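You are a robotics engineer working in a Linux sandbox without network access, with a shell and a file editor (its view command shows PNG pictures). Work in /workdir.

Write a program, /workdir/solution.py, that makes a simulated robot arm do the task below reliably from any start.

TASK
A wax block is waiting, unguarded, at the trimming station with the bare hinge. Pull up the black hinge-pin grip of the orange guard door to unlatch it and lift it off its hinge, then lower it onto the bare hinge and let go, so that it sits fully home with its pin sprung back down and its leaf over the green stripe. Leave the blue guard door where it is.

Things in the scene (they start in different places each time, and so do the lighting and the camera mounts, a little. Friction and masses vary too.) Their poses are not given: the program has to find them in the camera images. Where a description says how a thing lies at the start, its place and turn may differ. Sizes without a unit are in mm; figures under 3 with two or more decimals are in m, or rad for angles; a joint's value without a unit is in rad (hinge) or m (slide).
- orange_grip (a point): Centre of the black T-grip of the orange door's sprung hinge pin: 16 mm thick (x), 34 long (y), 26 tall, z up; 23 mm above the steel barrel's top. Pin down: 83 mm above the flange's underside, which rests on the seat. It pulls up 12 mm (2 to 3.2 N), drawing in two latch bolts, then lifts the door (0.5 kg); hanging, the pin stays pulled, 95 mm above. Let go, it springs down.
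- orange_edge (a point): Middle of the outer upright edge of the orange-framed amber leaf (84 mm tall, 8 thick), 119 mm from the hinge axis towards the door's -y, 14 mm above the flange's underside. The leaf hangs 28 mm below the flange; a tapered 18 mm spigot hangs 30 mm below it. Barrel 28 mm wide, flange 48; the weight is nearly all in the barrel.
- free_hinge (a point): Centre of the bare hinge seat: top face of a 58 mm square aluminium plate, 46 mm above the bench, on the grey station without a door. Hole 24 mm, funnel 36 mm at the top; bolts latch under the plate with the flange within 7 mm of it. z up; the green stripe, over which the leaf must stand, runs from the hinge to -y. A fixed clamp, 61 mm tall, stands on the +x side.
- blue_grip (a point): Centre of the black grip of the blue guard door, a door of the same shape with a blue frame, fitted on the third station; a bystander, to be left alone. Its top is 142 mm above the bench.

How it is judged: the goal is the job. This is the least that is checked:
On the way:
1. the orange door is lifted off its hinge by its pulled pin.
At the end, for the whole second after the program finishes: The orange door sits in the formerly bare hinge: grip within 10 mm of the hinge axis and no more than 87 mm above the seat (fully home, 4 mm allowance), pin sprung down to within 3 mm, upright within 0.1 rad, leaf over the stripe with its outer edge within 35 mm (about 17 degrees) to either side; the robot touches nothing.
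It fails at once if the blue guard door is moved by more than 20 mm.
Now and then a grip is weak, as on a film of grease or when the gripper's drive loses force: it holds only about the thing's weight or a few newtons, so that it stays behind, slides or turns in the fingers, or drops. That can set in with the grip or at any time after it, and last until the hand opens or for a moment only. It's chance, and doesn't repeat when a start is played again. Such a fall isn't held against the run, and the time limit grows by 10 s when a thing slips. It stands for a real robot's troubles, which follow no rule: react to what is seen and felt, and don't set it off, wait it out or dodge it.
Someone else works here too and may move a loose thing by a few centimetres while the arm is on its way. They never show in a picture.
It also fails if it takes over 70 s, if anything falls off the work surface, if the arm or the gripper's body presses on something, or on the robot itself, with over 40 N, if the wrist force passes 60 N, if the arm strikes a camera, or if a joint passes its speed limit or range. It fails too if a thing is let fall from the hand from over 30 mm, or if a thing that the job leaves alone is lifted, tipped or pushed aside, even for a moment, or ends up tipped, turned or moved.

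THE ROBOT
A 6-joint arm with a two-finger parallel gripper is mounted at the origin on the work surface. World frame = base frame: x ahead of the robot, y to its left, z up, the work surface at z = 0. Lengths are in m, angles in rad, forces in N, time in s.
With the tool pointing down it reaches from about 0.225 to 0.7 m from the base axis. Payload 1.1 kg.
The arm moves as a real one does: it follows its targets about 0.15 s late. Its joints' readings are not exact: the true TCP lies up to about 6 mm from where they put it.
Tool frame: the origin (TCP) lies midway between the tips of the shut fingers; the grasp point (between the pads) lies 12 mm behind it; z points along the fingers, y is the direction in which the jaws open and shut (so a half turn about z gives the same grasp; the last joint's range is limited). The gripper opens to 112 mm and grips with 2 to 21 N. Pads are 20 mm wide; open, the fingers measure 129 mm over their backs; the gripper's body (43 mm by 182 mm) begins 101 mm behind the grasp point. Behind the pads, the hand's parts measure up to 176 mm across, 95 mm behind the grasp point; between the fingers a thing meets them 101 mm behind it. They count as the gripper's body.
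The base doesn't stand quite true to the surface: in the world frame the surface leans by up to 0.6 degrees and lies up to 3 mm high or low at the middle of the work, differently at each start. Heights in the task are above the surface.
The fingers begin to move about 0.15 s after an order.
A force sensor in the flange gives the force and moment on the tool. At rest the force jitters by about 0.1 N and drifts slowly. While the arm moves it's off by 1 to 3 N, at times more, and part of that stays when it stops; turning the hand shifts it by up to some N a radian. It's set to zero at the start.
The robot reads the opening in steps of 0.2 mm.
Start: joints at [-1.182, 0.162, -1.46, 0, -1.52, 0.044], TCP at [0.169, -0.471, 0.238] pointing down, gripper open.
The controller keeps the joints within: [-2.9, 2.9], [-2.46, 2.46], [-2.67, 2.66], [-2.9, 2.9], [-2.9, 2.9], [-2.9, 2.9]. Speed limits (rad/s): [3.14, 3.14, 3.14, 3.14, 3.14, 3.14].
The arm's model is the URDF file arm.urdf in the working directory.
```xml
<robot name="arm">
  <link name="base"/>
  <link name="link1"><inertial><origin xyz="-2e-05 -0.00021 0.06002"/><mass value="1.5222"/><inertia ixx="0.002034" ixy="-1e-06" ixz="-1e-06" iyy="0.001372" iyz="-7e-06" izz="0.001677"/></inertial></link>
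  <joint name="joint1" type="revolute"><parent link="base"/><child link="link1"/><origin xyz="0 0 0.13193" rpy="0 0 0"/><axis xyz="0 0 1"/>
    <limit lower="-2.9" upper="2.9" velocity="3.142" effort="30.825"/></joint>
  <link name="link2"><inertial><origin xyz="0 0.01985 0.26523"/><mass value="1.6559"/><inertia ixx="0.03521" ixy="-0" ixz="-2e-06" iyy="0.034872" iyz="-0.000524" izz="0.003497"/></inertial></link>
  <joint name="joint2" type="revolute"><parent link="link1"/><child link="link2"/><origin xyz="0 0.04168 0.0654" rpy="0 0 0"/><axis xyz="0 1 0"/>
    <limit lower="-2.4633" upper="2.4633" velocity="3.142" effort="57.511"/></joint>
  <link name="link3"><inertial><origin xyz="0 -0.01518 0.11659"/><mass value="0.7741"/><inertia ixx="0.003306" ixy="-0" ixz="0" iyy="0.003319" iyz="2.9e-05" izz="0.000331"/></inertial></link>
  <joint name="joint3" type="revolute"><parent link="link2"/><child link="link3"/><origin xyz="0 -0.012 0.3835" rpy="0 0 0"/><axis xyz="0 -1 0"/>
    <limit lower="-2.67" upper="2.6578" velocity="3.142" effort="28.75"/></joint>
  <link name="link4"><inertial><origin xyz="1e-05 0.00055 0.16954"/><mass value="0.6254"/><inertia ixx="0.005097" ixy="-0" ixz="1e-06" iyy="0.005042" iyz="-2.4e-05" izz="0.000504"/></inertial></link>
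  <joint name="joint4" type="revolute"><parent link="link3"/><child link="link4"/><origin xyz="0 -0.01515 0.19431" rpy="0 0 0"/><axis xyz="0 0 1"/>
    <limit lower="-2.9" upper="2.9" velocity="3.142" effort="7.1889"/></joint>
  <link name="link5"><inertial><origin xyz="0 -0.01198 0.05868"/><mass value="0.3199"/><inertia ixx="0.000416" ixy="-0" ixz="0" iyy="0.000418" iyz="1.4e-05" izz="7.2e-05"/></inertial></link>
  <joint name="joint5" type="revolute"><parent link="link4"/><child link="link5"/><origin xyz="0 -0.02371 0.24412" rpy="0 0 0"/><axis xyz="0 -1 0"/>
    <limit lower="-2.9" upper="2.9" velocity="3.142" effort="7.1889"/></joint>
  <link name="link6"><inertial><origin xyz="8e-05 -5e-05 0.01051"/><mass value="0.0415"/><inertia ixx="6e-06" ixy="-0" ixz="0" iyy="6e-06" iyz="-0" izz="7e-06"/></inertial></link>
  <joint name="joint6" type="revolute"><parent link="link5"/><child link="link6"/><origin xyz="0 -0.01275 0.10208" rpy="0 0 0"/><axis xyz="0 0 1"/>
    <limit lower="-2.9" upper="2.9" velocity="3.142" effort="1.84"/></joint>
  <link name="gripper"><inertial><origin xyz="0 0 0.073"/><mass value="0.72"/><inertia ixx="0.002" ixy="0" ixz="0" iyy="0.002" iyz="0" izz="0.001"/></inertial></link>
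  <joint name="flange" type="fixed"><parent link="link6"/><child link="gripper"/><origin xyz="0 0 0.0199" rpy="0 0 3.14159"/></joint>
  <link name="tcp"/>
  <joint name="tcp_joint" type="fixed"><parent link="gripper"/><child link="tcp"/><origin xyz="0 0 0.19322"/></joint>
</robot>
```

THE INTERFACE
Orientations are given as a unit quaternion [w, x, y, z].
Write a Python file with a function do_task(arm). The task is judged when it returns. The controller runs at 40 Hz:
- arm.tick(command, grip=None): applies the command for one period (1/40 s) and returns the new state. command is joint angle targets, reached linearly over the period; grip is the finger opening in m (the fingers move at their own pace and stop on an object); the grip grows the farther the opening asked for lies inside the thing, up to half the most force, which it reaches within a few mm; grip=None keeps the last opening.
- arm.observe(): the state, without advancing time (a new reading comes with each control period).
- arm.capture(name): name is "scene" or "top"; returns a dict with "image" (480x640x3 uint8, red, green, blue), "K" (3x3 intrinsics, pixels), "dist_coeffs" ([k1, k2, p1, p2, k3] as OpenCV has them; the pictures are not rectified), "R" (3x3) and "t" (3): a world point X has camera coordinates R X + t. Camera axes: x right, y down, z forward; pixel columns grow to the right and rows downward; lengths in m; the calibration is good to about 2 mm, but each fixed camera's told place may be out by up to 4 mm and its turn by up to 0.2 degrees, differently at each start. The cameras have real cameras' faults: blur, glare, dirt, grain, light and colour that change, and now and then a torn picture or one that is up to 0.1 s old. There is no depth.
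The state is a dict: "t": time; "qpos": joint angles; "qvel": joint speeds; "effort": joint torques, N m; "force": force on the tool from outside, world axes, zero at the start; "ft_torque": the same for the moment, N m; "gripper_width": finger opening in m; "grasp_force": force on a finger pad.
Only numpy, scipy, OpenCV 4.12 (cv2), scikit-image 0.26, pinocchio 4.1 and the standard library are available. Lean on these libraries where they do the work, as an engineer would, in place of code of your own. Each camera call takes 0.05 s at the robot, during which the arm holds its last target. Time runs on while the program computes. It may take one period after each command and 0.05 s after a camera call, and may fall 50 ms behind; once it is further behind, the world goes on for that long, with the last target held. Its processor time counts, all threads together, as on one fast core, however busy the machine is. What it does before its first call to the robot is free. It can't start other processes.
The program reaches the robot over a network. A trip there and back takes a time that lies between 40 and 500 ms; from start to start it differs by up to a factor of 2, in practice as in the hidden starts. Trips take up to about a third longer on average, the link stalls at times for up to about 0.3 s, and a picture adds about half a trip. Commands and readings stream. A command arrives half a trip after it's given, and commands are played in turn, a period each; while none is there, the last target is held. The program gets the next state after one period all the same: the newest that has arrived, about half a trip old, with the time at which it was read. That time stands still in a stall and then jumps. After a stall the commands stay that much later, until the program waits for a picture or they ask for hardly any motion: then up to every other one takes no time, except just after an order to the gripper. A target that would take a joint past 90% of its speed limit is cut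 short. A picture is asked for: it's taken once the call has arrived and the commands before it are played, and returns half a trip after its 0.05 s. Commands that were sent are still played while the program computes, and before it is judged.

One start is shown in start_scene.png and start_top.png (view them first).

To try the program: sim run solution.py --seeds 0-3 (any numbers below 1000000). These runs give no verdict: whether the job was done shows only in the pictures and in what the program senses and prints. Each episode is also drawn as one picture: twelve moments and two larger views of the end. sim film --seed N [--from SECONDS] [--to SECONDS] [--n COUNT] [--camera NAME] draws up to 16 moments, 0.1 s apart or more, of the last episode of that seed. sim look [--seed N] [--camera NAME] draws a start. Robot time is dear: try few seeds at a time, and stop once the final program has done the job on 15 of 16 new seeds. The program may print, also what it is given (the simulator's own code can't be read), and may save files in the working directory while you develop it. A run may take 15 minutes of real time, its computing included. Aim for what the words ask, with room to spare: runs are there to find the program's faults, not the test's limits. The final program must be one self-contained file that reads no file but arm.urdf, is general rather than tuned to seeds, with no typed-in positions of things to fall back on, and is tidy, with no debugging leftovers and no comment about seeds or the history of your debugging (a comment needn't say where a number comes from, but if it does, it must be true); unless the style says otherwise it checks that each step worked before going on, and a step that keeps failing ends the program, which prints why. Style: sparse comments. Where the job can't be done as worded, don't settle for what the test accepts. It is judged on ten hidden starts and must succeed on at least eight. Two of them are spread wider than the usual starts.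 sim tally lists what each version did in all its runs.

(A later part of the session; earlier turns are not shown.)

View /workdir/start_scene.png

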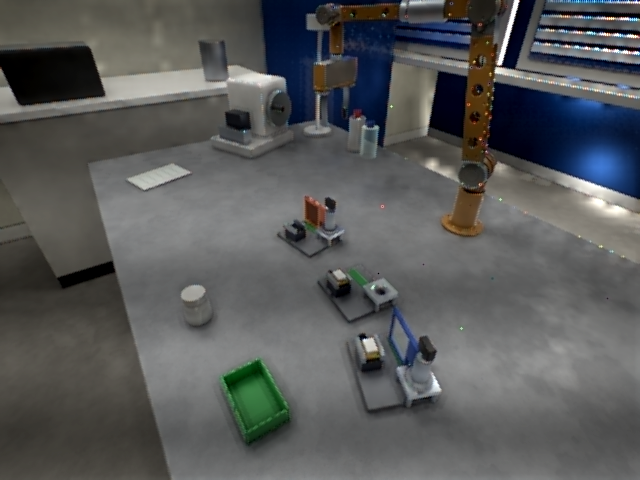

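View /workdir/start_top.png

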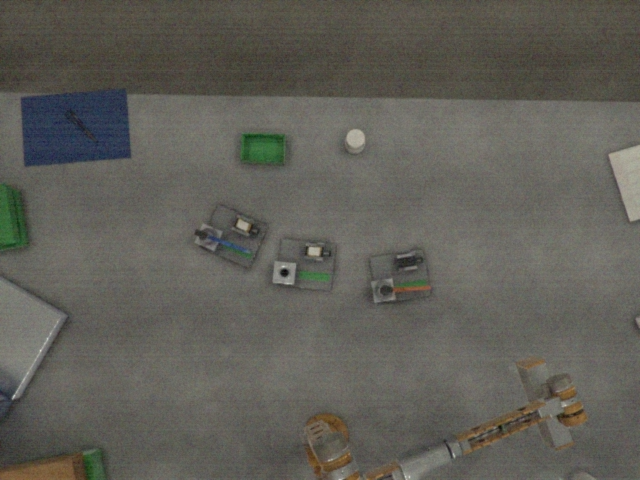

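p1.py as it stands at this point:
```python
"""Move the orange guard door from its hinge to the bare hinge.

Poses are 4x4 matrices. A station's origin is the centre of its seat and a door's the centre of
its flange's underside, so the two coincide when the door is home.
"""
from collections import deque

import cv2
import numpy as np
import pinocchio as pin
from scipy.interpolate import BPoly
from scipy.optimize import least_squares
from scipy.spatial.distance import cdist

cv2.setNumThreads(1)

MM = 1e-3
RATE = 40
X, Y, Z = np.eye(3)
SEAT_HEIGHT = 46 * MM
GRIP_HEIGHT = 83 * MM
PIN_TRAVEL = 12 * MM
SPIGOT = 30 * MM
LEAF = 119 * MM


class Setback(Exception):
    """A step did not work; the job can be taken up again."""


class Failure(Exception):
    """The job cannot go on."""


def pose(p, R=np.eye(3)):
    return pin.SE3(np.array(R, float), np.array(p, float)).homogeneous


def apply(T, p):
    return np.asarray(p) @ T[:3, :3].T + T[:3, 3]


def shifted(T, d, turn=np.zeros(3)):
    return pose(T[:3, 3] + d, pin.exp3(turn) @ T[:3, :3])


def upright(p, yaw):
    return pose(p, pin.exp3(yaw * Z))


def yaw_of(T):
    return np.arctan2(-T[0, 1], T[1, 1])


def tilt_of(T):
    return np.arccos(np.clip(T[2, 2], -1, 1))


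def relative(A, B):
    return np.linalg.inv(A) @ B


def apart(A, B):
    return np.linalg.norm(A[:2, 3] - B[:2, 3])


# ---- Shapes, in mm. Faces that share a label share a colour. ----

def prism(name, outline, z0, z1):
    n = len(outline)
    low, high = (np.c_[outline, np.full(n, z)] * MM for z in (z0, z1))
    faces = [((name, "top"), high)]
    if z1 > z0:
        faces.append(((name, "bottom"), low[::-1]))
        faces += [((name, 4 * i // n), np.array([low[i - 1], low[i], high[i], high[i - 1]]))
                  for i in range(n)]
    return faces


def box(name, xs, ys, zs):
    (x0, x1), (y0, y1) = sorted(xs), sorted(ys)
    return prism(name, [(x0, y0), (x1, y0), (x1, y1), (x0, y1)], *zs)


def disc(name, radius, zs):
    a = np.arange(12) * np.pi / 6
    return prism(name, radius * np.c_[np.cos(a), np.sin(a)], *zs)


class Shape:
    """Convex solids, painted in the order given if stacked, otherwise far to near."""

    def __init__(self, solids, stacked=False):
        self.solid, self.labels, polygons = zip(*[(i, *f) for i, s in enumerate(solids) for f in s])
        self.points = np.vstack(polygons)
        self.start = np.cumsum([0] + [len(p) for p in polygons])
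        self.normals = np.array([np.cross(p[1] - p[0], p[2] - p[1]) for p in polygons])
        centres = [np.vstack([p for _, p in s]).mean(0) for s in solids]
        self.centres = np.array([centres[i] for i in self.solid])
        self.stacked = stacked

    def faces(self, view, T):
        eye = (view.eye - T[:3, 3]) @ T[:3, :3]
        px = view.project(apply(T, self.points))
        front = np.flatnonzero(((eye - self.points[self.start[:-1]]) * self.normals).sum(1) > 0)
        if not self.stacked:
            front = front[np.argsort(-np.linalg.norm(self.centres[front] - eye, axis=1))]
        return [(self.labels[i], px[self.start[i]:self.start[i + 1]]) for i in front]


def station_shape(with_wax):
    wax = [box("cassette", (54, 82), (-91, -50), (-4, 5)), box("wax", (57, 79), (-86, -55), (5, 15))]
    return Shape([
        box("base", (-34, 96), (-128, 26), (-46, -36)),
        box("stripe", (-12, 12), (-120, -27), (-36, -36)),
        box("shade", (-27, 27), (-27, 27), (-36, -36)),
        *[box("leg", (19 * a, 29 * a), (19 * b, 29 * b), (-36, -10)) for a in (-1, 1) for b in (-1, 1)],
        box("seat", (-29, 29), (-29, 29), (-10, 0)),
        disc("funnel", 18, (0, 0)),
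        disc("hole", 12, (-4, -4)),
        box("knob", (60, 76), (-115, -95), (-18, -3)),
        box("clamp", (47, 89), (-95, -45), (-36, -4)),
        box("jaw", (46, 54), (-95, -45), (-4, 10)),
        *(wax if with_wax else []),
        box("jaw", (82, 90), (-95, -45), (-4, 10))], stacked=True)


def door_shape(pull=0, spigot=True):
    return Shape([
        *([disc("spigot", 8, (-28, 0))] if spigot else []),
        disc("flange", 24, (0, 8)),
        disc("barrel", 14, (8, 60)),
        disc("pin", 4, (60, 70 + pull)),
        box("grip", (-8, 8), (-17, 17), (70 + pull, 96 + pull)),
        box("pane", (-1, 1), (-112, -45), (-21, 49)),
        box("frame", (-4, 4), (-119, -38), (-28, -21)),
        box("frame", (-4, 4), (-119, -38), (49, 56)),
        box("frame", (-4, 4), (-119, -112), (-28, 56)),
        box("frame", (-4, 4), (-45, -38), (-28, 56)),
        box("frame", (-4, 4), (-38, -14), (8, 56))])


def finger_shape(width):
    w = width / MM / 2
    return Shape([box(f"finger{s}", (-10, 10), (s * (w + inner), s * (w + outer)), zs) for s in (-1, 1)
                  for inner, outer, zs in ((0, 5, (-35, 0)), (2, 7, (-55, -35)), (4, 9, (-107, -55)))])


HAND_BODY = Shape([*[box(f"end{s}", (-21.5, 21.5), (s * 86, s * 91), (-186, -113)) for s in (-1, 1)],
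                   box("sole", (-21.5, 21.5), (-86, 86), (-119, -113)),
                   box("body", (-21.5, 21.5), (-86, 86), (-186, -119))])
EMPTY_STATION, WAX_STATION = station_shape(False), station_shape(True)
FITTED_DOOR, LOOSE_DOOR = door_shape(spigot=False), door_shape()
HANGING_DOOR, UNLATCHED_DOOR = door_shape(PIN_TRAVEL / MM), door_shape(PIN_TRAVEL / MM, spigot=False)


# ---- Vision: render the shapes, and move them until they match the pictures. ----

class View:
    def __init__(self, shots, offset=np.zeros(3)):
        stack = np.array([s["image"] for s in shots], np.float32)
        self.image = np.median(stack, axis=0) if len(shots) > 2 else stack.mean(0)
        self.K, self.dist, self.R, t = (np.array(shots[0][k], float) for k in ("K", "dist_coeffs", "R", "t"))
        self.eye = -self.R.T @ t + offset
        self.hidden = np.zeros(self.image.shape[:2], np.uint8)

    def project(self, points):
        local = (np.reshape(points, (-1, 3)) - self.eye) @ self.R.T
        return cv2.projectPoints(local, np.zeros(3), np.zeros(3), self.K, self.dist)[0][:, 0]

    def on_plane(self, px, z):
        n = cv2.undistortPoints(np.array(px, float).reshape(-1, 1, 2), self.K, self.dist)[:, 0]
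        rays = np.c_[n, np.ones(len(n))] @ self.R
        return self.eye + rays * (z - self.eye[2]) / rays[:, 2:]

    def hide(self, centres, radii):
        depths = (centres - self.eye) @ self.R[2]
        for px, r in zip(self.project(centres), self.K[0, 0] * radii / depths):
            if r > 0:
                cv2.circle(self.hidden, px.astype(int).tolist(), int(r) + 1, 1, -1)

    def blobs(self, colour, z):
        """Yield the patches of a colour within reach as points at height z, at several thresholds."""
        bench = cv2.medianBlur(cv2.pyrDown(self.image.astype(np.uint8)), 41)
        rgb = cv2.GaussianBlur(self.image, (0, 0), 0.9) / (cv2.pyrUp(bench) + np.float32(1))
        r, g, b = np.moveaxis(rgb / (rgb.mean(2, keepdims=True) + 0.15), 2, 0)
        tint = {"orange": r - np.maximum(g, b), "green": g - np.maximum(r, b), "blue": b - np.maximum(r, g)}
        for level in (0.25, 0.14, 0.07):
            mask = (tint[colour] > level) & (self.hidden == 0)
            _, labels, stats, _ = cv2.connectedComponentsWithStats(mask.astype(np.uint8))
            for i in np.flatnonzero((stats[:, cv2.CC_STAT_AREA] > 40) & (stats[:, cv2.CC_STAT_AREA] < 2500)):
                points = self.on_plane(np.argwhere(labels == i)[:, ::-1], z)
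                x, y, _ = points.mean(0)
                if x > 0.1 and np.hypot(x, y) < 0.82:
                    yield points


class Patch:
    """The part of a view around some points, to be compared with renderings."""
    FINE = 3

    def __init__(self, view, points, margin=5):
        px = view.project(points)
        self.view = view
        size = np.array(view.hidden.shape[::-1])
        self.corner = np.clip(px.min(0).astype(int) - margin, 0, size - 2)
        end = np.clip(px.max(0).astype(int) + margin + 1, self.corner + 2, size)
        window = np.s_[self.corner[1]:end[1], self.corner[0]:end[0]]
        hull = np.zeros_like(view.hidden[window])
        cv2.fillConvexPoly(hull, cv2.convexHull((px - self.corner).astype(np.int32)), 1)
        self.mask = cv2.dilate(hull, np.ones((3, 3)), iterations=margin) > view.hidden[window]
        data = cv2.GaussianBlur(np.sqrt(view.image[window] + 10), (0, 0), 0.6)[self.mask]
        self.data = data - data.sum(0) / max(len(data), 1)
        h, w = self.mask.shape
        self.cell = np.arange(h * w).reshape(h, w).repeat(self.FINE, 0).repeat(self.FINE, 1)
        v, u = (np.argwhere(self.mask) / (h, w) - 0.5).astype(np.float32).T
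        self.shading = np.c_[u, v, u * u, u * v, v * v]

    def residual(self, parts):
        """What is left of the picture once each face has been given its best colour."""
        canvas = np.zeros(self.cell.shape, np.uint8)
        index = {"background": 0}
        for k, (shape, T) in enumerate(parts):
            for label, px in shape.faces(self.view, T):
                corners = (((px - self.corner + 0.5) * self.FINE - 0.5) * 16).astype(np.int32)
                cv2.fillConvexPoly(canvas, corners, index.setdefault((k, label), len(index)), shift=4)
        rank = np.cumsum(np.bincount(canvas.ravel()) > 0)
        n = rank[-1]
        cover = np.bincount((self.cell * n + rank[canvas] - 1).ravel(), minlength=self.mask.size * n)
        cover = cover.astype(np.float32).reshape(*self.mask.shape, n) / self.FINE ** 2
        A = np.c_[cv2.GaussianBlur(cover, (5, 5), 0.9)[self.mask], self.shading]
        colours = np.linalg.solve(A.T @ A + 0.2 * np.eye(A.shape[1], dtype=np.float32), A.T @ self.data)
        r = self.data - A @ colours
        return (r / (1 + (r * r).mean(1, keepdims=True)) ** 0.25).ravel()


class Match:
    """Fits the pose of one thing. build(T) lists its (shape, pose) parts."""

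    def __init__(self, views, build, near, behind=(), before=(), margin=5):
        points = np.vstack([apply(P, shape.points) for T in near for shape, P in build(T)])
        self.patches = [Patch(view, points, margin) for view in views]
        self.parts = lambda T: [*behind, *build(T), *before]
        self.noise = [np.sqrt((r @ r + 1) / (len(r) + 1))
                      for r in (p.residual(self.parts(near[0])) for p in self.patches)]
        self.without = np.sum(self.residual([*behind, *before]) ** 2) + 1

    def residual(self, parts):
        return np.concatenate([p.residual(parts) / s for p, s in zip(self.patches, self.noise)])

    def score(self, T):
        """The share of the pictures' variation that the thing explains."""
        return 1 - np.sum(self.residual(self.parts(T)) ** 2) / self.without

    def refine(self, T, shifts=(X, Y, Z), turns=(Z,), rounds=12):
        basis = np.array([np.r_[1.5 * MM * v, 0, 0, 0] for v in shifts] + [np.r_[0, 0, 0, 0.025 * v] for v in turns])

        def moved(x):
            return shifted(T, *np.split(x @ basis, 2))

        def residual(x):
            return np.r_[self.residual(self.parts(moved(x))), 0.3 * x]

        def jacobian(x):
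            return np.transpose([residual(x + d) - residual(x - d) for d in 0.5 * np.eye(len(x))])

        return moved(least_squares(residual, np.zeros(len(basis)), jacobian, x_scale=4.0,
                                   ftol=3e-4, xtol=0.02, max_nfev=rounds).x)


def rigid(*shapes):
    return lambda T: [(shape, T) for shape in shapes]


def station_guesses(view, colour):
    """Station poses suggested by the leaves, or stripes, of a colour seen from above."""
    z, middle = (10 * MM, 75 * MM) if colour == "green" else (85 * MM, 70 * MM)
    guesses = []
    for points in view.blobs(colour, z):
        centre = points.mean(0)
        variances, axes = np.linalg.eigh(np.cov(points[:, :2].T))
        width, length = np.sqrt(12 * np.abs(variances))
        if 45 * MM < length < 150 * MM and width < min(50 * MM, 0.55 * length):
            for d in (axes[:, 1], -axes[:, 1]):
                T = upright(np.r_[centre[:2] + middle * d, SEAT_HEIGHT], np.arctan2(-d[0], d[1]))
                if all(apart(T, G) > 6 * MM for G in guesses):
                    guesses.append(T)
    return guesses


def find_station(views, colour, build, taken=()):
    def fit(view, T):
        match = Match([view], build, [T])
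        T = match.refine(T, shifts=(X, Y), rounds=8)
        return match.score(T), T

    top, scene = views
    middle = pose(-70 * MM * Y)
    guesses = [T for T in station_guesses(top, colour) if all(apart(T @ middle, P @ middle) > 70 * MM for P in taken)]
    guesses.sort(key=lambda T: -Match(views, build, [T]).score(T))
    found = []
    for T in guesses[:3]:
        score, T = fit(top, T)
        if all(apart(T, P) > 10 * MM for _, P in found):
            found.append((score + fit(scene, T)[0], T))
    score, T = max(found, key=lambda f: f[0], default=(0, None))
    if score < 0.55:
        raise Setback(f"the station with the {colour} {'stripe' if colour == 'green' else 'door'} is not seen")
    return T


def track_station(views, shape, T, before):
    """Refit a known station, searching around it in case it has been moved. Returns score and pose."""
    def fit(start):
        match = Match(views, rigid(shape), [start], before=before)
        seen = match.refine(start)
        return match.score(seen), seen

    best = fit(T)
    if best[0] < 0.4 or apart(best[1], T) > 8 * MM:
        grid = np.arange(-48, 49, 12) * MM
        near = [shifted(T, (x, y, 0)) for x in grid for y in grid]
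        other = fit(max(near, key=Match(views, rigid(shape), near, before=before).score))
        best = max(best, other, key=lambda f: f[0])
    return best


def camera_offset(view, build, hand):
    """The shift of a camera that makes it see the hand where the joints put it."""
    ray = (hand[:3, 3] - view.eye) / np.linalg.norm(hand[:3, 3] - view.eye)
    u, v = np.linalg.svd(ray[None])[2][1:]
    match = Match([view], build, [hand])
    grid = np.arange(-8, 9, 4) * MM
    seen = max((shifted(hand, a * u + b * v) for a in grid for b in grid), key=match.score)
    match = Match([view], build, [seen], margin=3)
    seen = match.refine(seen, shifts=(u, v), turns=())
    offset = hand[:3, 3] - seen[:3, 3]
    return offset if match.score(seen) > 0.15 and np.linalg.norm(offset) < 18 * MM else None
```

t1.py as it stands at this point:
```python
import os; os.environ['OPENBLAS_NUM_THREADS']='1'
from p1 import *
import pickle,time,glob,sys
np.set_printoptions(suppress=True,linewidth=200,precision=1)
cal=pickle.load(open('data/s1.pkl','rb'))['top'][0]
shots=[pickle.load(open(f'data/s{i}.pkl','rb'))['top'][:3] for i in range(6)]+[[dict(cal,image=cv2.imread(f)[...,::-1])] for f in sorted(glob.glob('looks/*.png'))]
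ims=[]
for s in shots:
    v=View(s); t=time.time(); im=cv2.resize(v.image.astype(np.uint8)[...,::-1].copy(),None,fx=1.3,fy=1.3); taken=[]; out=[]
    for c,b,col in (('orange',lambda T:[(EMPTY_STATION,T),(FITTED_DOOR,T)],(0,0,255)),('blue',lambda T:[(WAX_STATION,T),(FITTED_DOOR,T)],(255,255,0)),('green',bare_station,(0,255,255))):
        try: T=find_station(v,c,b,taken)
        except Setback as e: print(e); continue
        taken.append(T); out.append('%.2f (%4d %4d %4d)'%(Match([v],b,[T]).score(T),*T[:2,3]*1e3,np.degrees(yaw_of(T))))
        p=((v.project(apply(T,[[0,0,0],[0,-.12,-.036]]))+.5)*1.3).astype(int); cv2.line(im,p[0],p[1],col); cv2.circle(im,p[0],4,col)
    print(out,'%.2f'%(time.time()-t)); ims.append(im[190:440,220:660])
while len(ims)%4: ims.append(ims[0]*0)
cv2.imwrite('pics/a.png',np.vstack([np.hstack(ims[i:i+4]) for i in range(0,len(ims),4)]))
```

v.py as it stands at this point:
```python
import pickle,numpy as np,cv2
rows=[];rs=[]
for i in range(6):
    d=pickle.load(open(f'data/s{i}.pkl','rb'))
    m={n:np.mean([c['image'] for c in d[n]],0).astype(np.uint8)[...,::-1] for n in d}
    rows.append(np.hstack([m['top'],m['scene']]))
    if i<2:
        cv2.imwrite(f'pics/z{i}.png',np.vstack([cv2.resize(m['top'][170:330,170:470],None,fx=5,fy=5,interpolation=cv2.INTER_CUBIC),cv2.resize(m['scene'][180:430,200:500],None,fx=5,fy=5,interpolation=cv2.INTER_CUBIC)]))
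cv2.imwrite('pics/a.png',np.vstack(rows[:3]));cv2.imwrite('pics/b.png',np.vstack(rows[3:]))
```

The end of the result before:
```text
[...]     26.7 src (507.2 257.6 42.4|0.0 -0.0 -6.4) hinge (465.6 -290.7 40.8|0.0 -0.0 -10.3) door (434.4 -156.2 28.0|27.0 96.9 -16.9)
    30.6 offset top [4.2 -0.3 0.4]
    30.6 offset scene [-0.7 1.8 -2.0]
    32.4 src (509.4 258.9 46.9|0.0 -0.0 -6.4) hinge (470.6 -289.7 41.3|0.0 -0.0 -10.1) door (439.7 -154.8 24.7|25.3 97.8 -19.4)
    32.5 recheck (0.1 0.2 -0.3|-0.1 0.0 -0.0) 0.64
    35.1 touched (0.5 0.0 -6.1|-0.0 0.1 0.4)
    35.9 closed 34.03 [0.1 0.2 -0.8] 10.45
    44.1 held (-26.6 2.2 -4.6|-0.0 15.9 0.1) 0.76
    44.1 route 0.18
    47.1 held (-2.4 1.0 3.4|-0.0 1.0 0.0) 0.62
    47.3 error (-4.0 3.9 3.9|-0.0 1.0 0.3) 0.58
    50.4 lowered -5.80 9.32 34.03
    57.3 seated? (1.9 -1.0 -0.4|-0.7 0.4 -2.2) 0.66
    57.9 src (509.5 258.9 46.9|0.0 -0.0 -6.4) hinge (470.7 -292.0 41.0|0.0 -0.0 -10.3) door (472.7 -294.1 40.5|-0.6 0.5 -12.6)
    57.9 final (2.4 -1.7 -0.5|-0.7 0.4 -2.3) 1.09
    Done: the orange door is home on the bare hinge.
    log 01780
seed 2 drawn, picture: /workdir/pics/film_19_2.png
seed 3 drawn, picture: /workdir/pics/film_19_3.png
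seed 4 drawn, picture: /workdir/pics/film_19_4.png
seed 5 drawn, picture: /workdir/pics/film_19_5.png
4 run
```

```bash
cd /workdir; cat > sh.py <<'E'
import pickle,sys,cv2,numpy as np
rows=[]
for a in sys.argv[1:]:
    k,t=a.split(':'); log,pics=pickle.load(open(f'data/r{k}.pkl','rb'))
    g=lambda n:min((p for p in pics if p[0]==n),key=lambda p:abs(p[2]['t']-float(t)))[1]['image'][...,::-1]
    rows.append(cv2.resize(np.hstack([g('top')[150:370,180:500],g('scene')[170:390,190:480]]),None,fx=2.4,fy=2.4,interpolation=cv2.INTER_CUBIC))
cv2.imwrite('pics/a.png',np.vstack(rows))
E
python3 sh.py 03668:22 01296:19 01548:21; mkdir -p data/d1; cp data/r03668.pkl data/r01296.pkl data/r01548.pkl data/r01780.pkl data/d1
```

View /workdir/pics/a.png

View /workdir/pics/film_19_4.png

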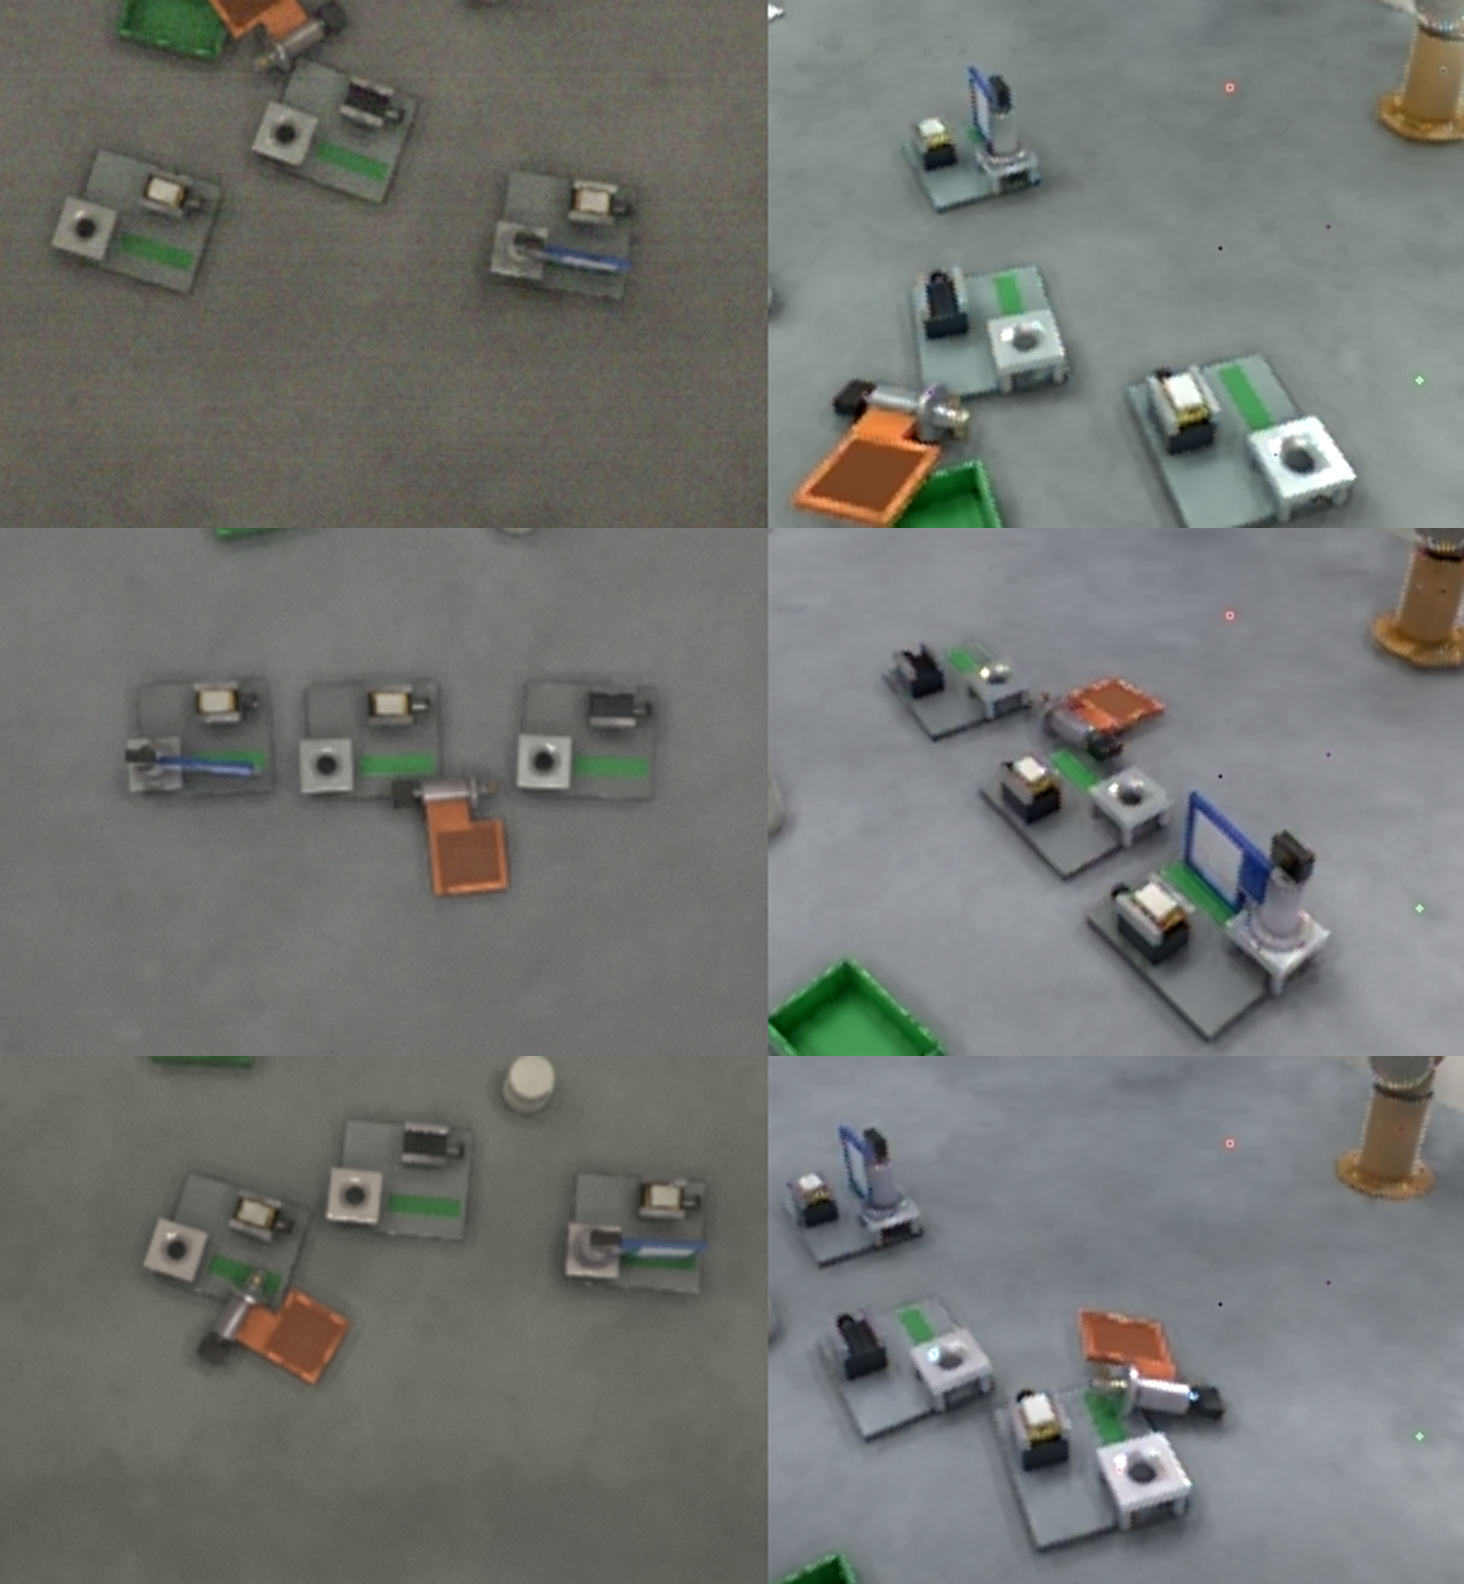

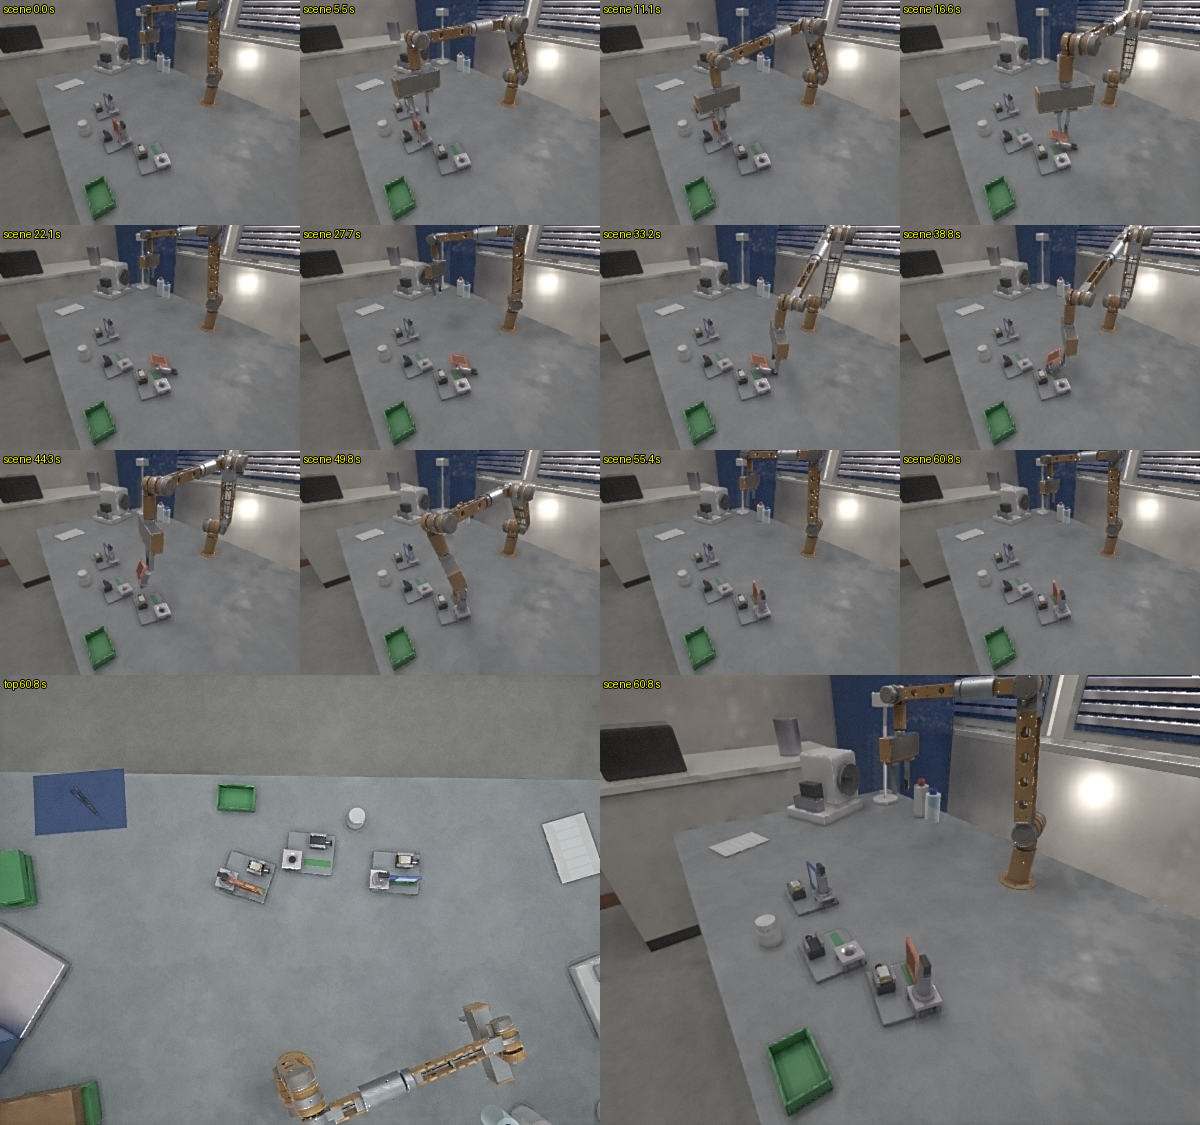

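```bash
cd /workdir; python3 - <<'E'
s=open('p1.py').read()
s=s.replace('''    def faces(self, view, T):
        eye = (view.eye - T[:3, 3]) @ T[:3, :3]
        px = view.project(apply(T, self.points))
''','''    def faces(self, view, T, corner, end):
        """Label and outline of each face that is turned to the camera, unless all lie outside a window."""
        px = view.project(apply(T, self.points))
        if np.any(px.max(0) < corner) or np.any(px.min(0) > end):
            return []
        eye = (view.eye - T[:3, 3]) @ T[:3, :3]
''').replace('        end = np.clip','        self.end = np.clip').replace(':end[1]',':self.end[1]').replace(':end[0]',':self.end[0]').replace('shape.faces(self.view, T)','shape.faces(self.view, T, self.corner, self.end)')
s=s.replace('''class Failure(Exception):
    """The job cannot go on."""


''','')
open('p1.py','w').write(s)
E
cat > t3.py <<'E'
import os; os.environ['OPENBLAS_NUM_THREADS']='1'
import pickle,time,numpy as np
from multiprocessing import Pool
np.set_printoptions(suppress=True,linewidth=200,precision=2)
src=open('p1.py').read()
def go(cfg):
    fine,h,gain,ftol=cfg
    s=src.replace('FINE = 3',f'FINE = {fine}').replace('for d in 0.5 * np.eye(len(x))])',f'for d in {h} * np.eye(len(x))])/{2*h*gain}').replace('ftol=3e-4',f'ftol={ftol}')
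    g={}; exec(s,g); globals().update({k:v for k,v in g.items() if not k.startswith('__')})
    rng=np.random.default_rng(0); E=[]; t=time.process_time()
    for i,o,hh in ((0,(579,-3,6),(586,-249,-21)),(1,(449,-240,-14),(534,-42,17)),(2,(660,76,-14),(547,303,-18)),(3,(530,-193,-4),(521,55,1)),(5,(508,259,-7),(468,-289,-10))):
        d=pickle.load(open(f'data/s{i}.pkl','rb')); V=[View(d[n][:2]) for n in('top','scene')]
        O,H=(upright([p[0]*MM,p[1]*MM,.046],np.radians(p[2])) for p in(o,hh))
        for b,T,be in ((rigid(WAX_STATION),H,()),(rigid(FITTED_DOOR),O,[(EMPTY_STATION,O)])):
            R=[]
            for k in range(5):
                S=shifted(T,rng.normal(0,.003,3),rng.normal(0,.05)*Z); F=Match(V,b,[S],be).refine(S); R.append([*F[:3,3]*1e3,np.degrees(yaw_of(F))])
            E.append(np.std(R,0))
    return cfg,np.mean(E[::2],0),np.mean(E[1::2],0),round((time.process_time()-t)/50,3)
for r in Pool(4).map(go,[(3,.5,1,3e-4),(3,1,1,3e-4),(3,1,2,3e-4),(4,1,1,3e-4),(4,1,2,3e-4),(4,1,2,1e-4),(4,1,3,3e-4),(3,1.5,2,3e-4)]): print(*r)
E
python3 t3.py
```

```text
(3, 0.5, 1, 0.0003) [0.89 0.53 0.69 0.26] [0.67 1.   1.27 0.56] 0.246
(3, 1, 1, 0.0003) [0.87 0.5  0.78 0.21] [0.5  0.56 0.8  0.44] 0.228
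(3, 1, 2, 0.0003) [0.84 0.58 0.7  0.16] [0.11 0.47 0.49 0.16] 0.173
(4, 1, 1, 0.0003) [0.84 0.49 0.74 0.13] [0.45 0.48 0.73 0.35] 0.262
(4, 1, 2, 0.0003) [0.78 0.56 0.61 0.13] [0.15 0.43 0.41 0.17] 0.186
(4, 1, 2, 0.0001) [0.78 0.56 0.61 0.13] [0.16 0.43 0.4  0.17] 0.178
(4, 1, 3, 0.0003) [0.77 0.53 0.71 0.16] [0.14 0.45 0.36 0.13] 0.204
(3, 1.5, 2, 0.0003) [0.81 0.57 0.65 0.16] [0.23 0.5  0.69 0.19] 0.153
```

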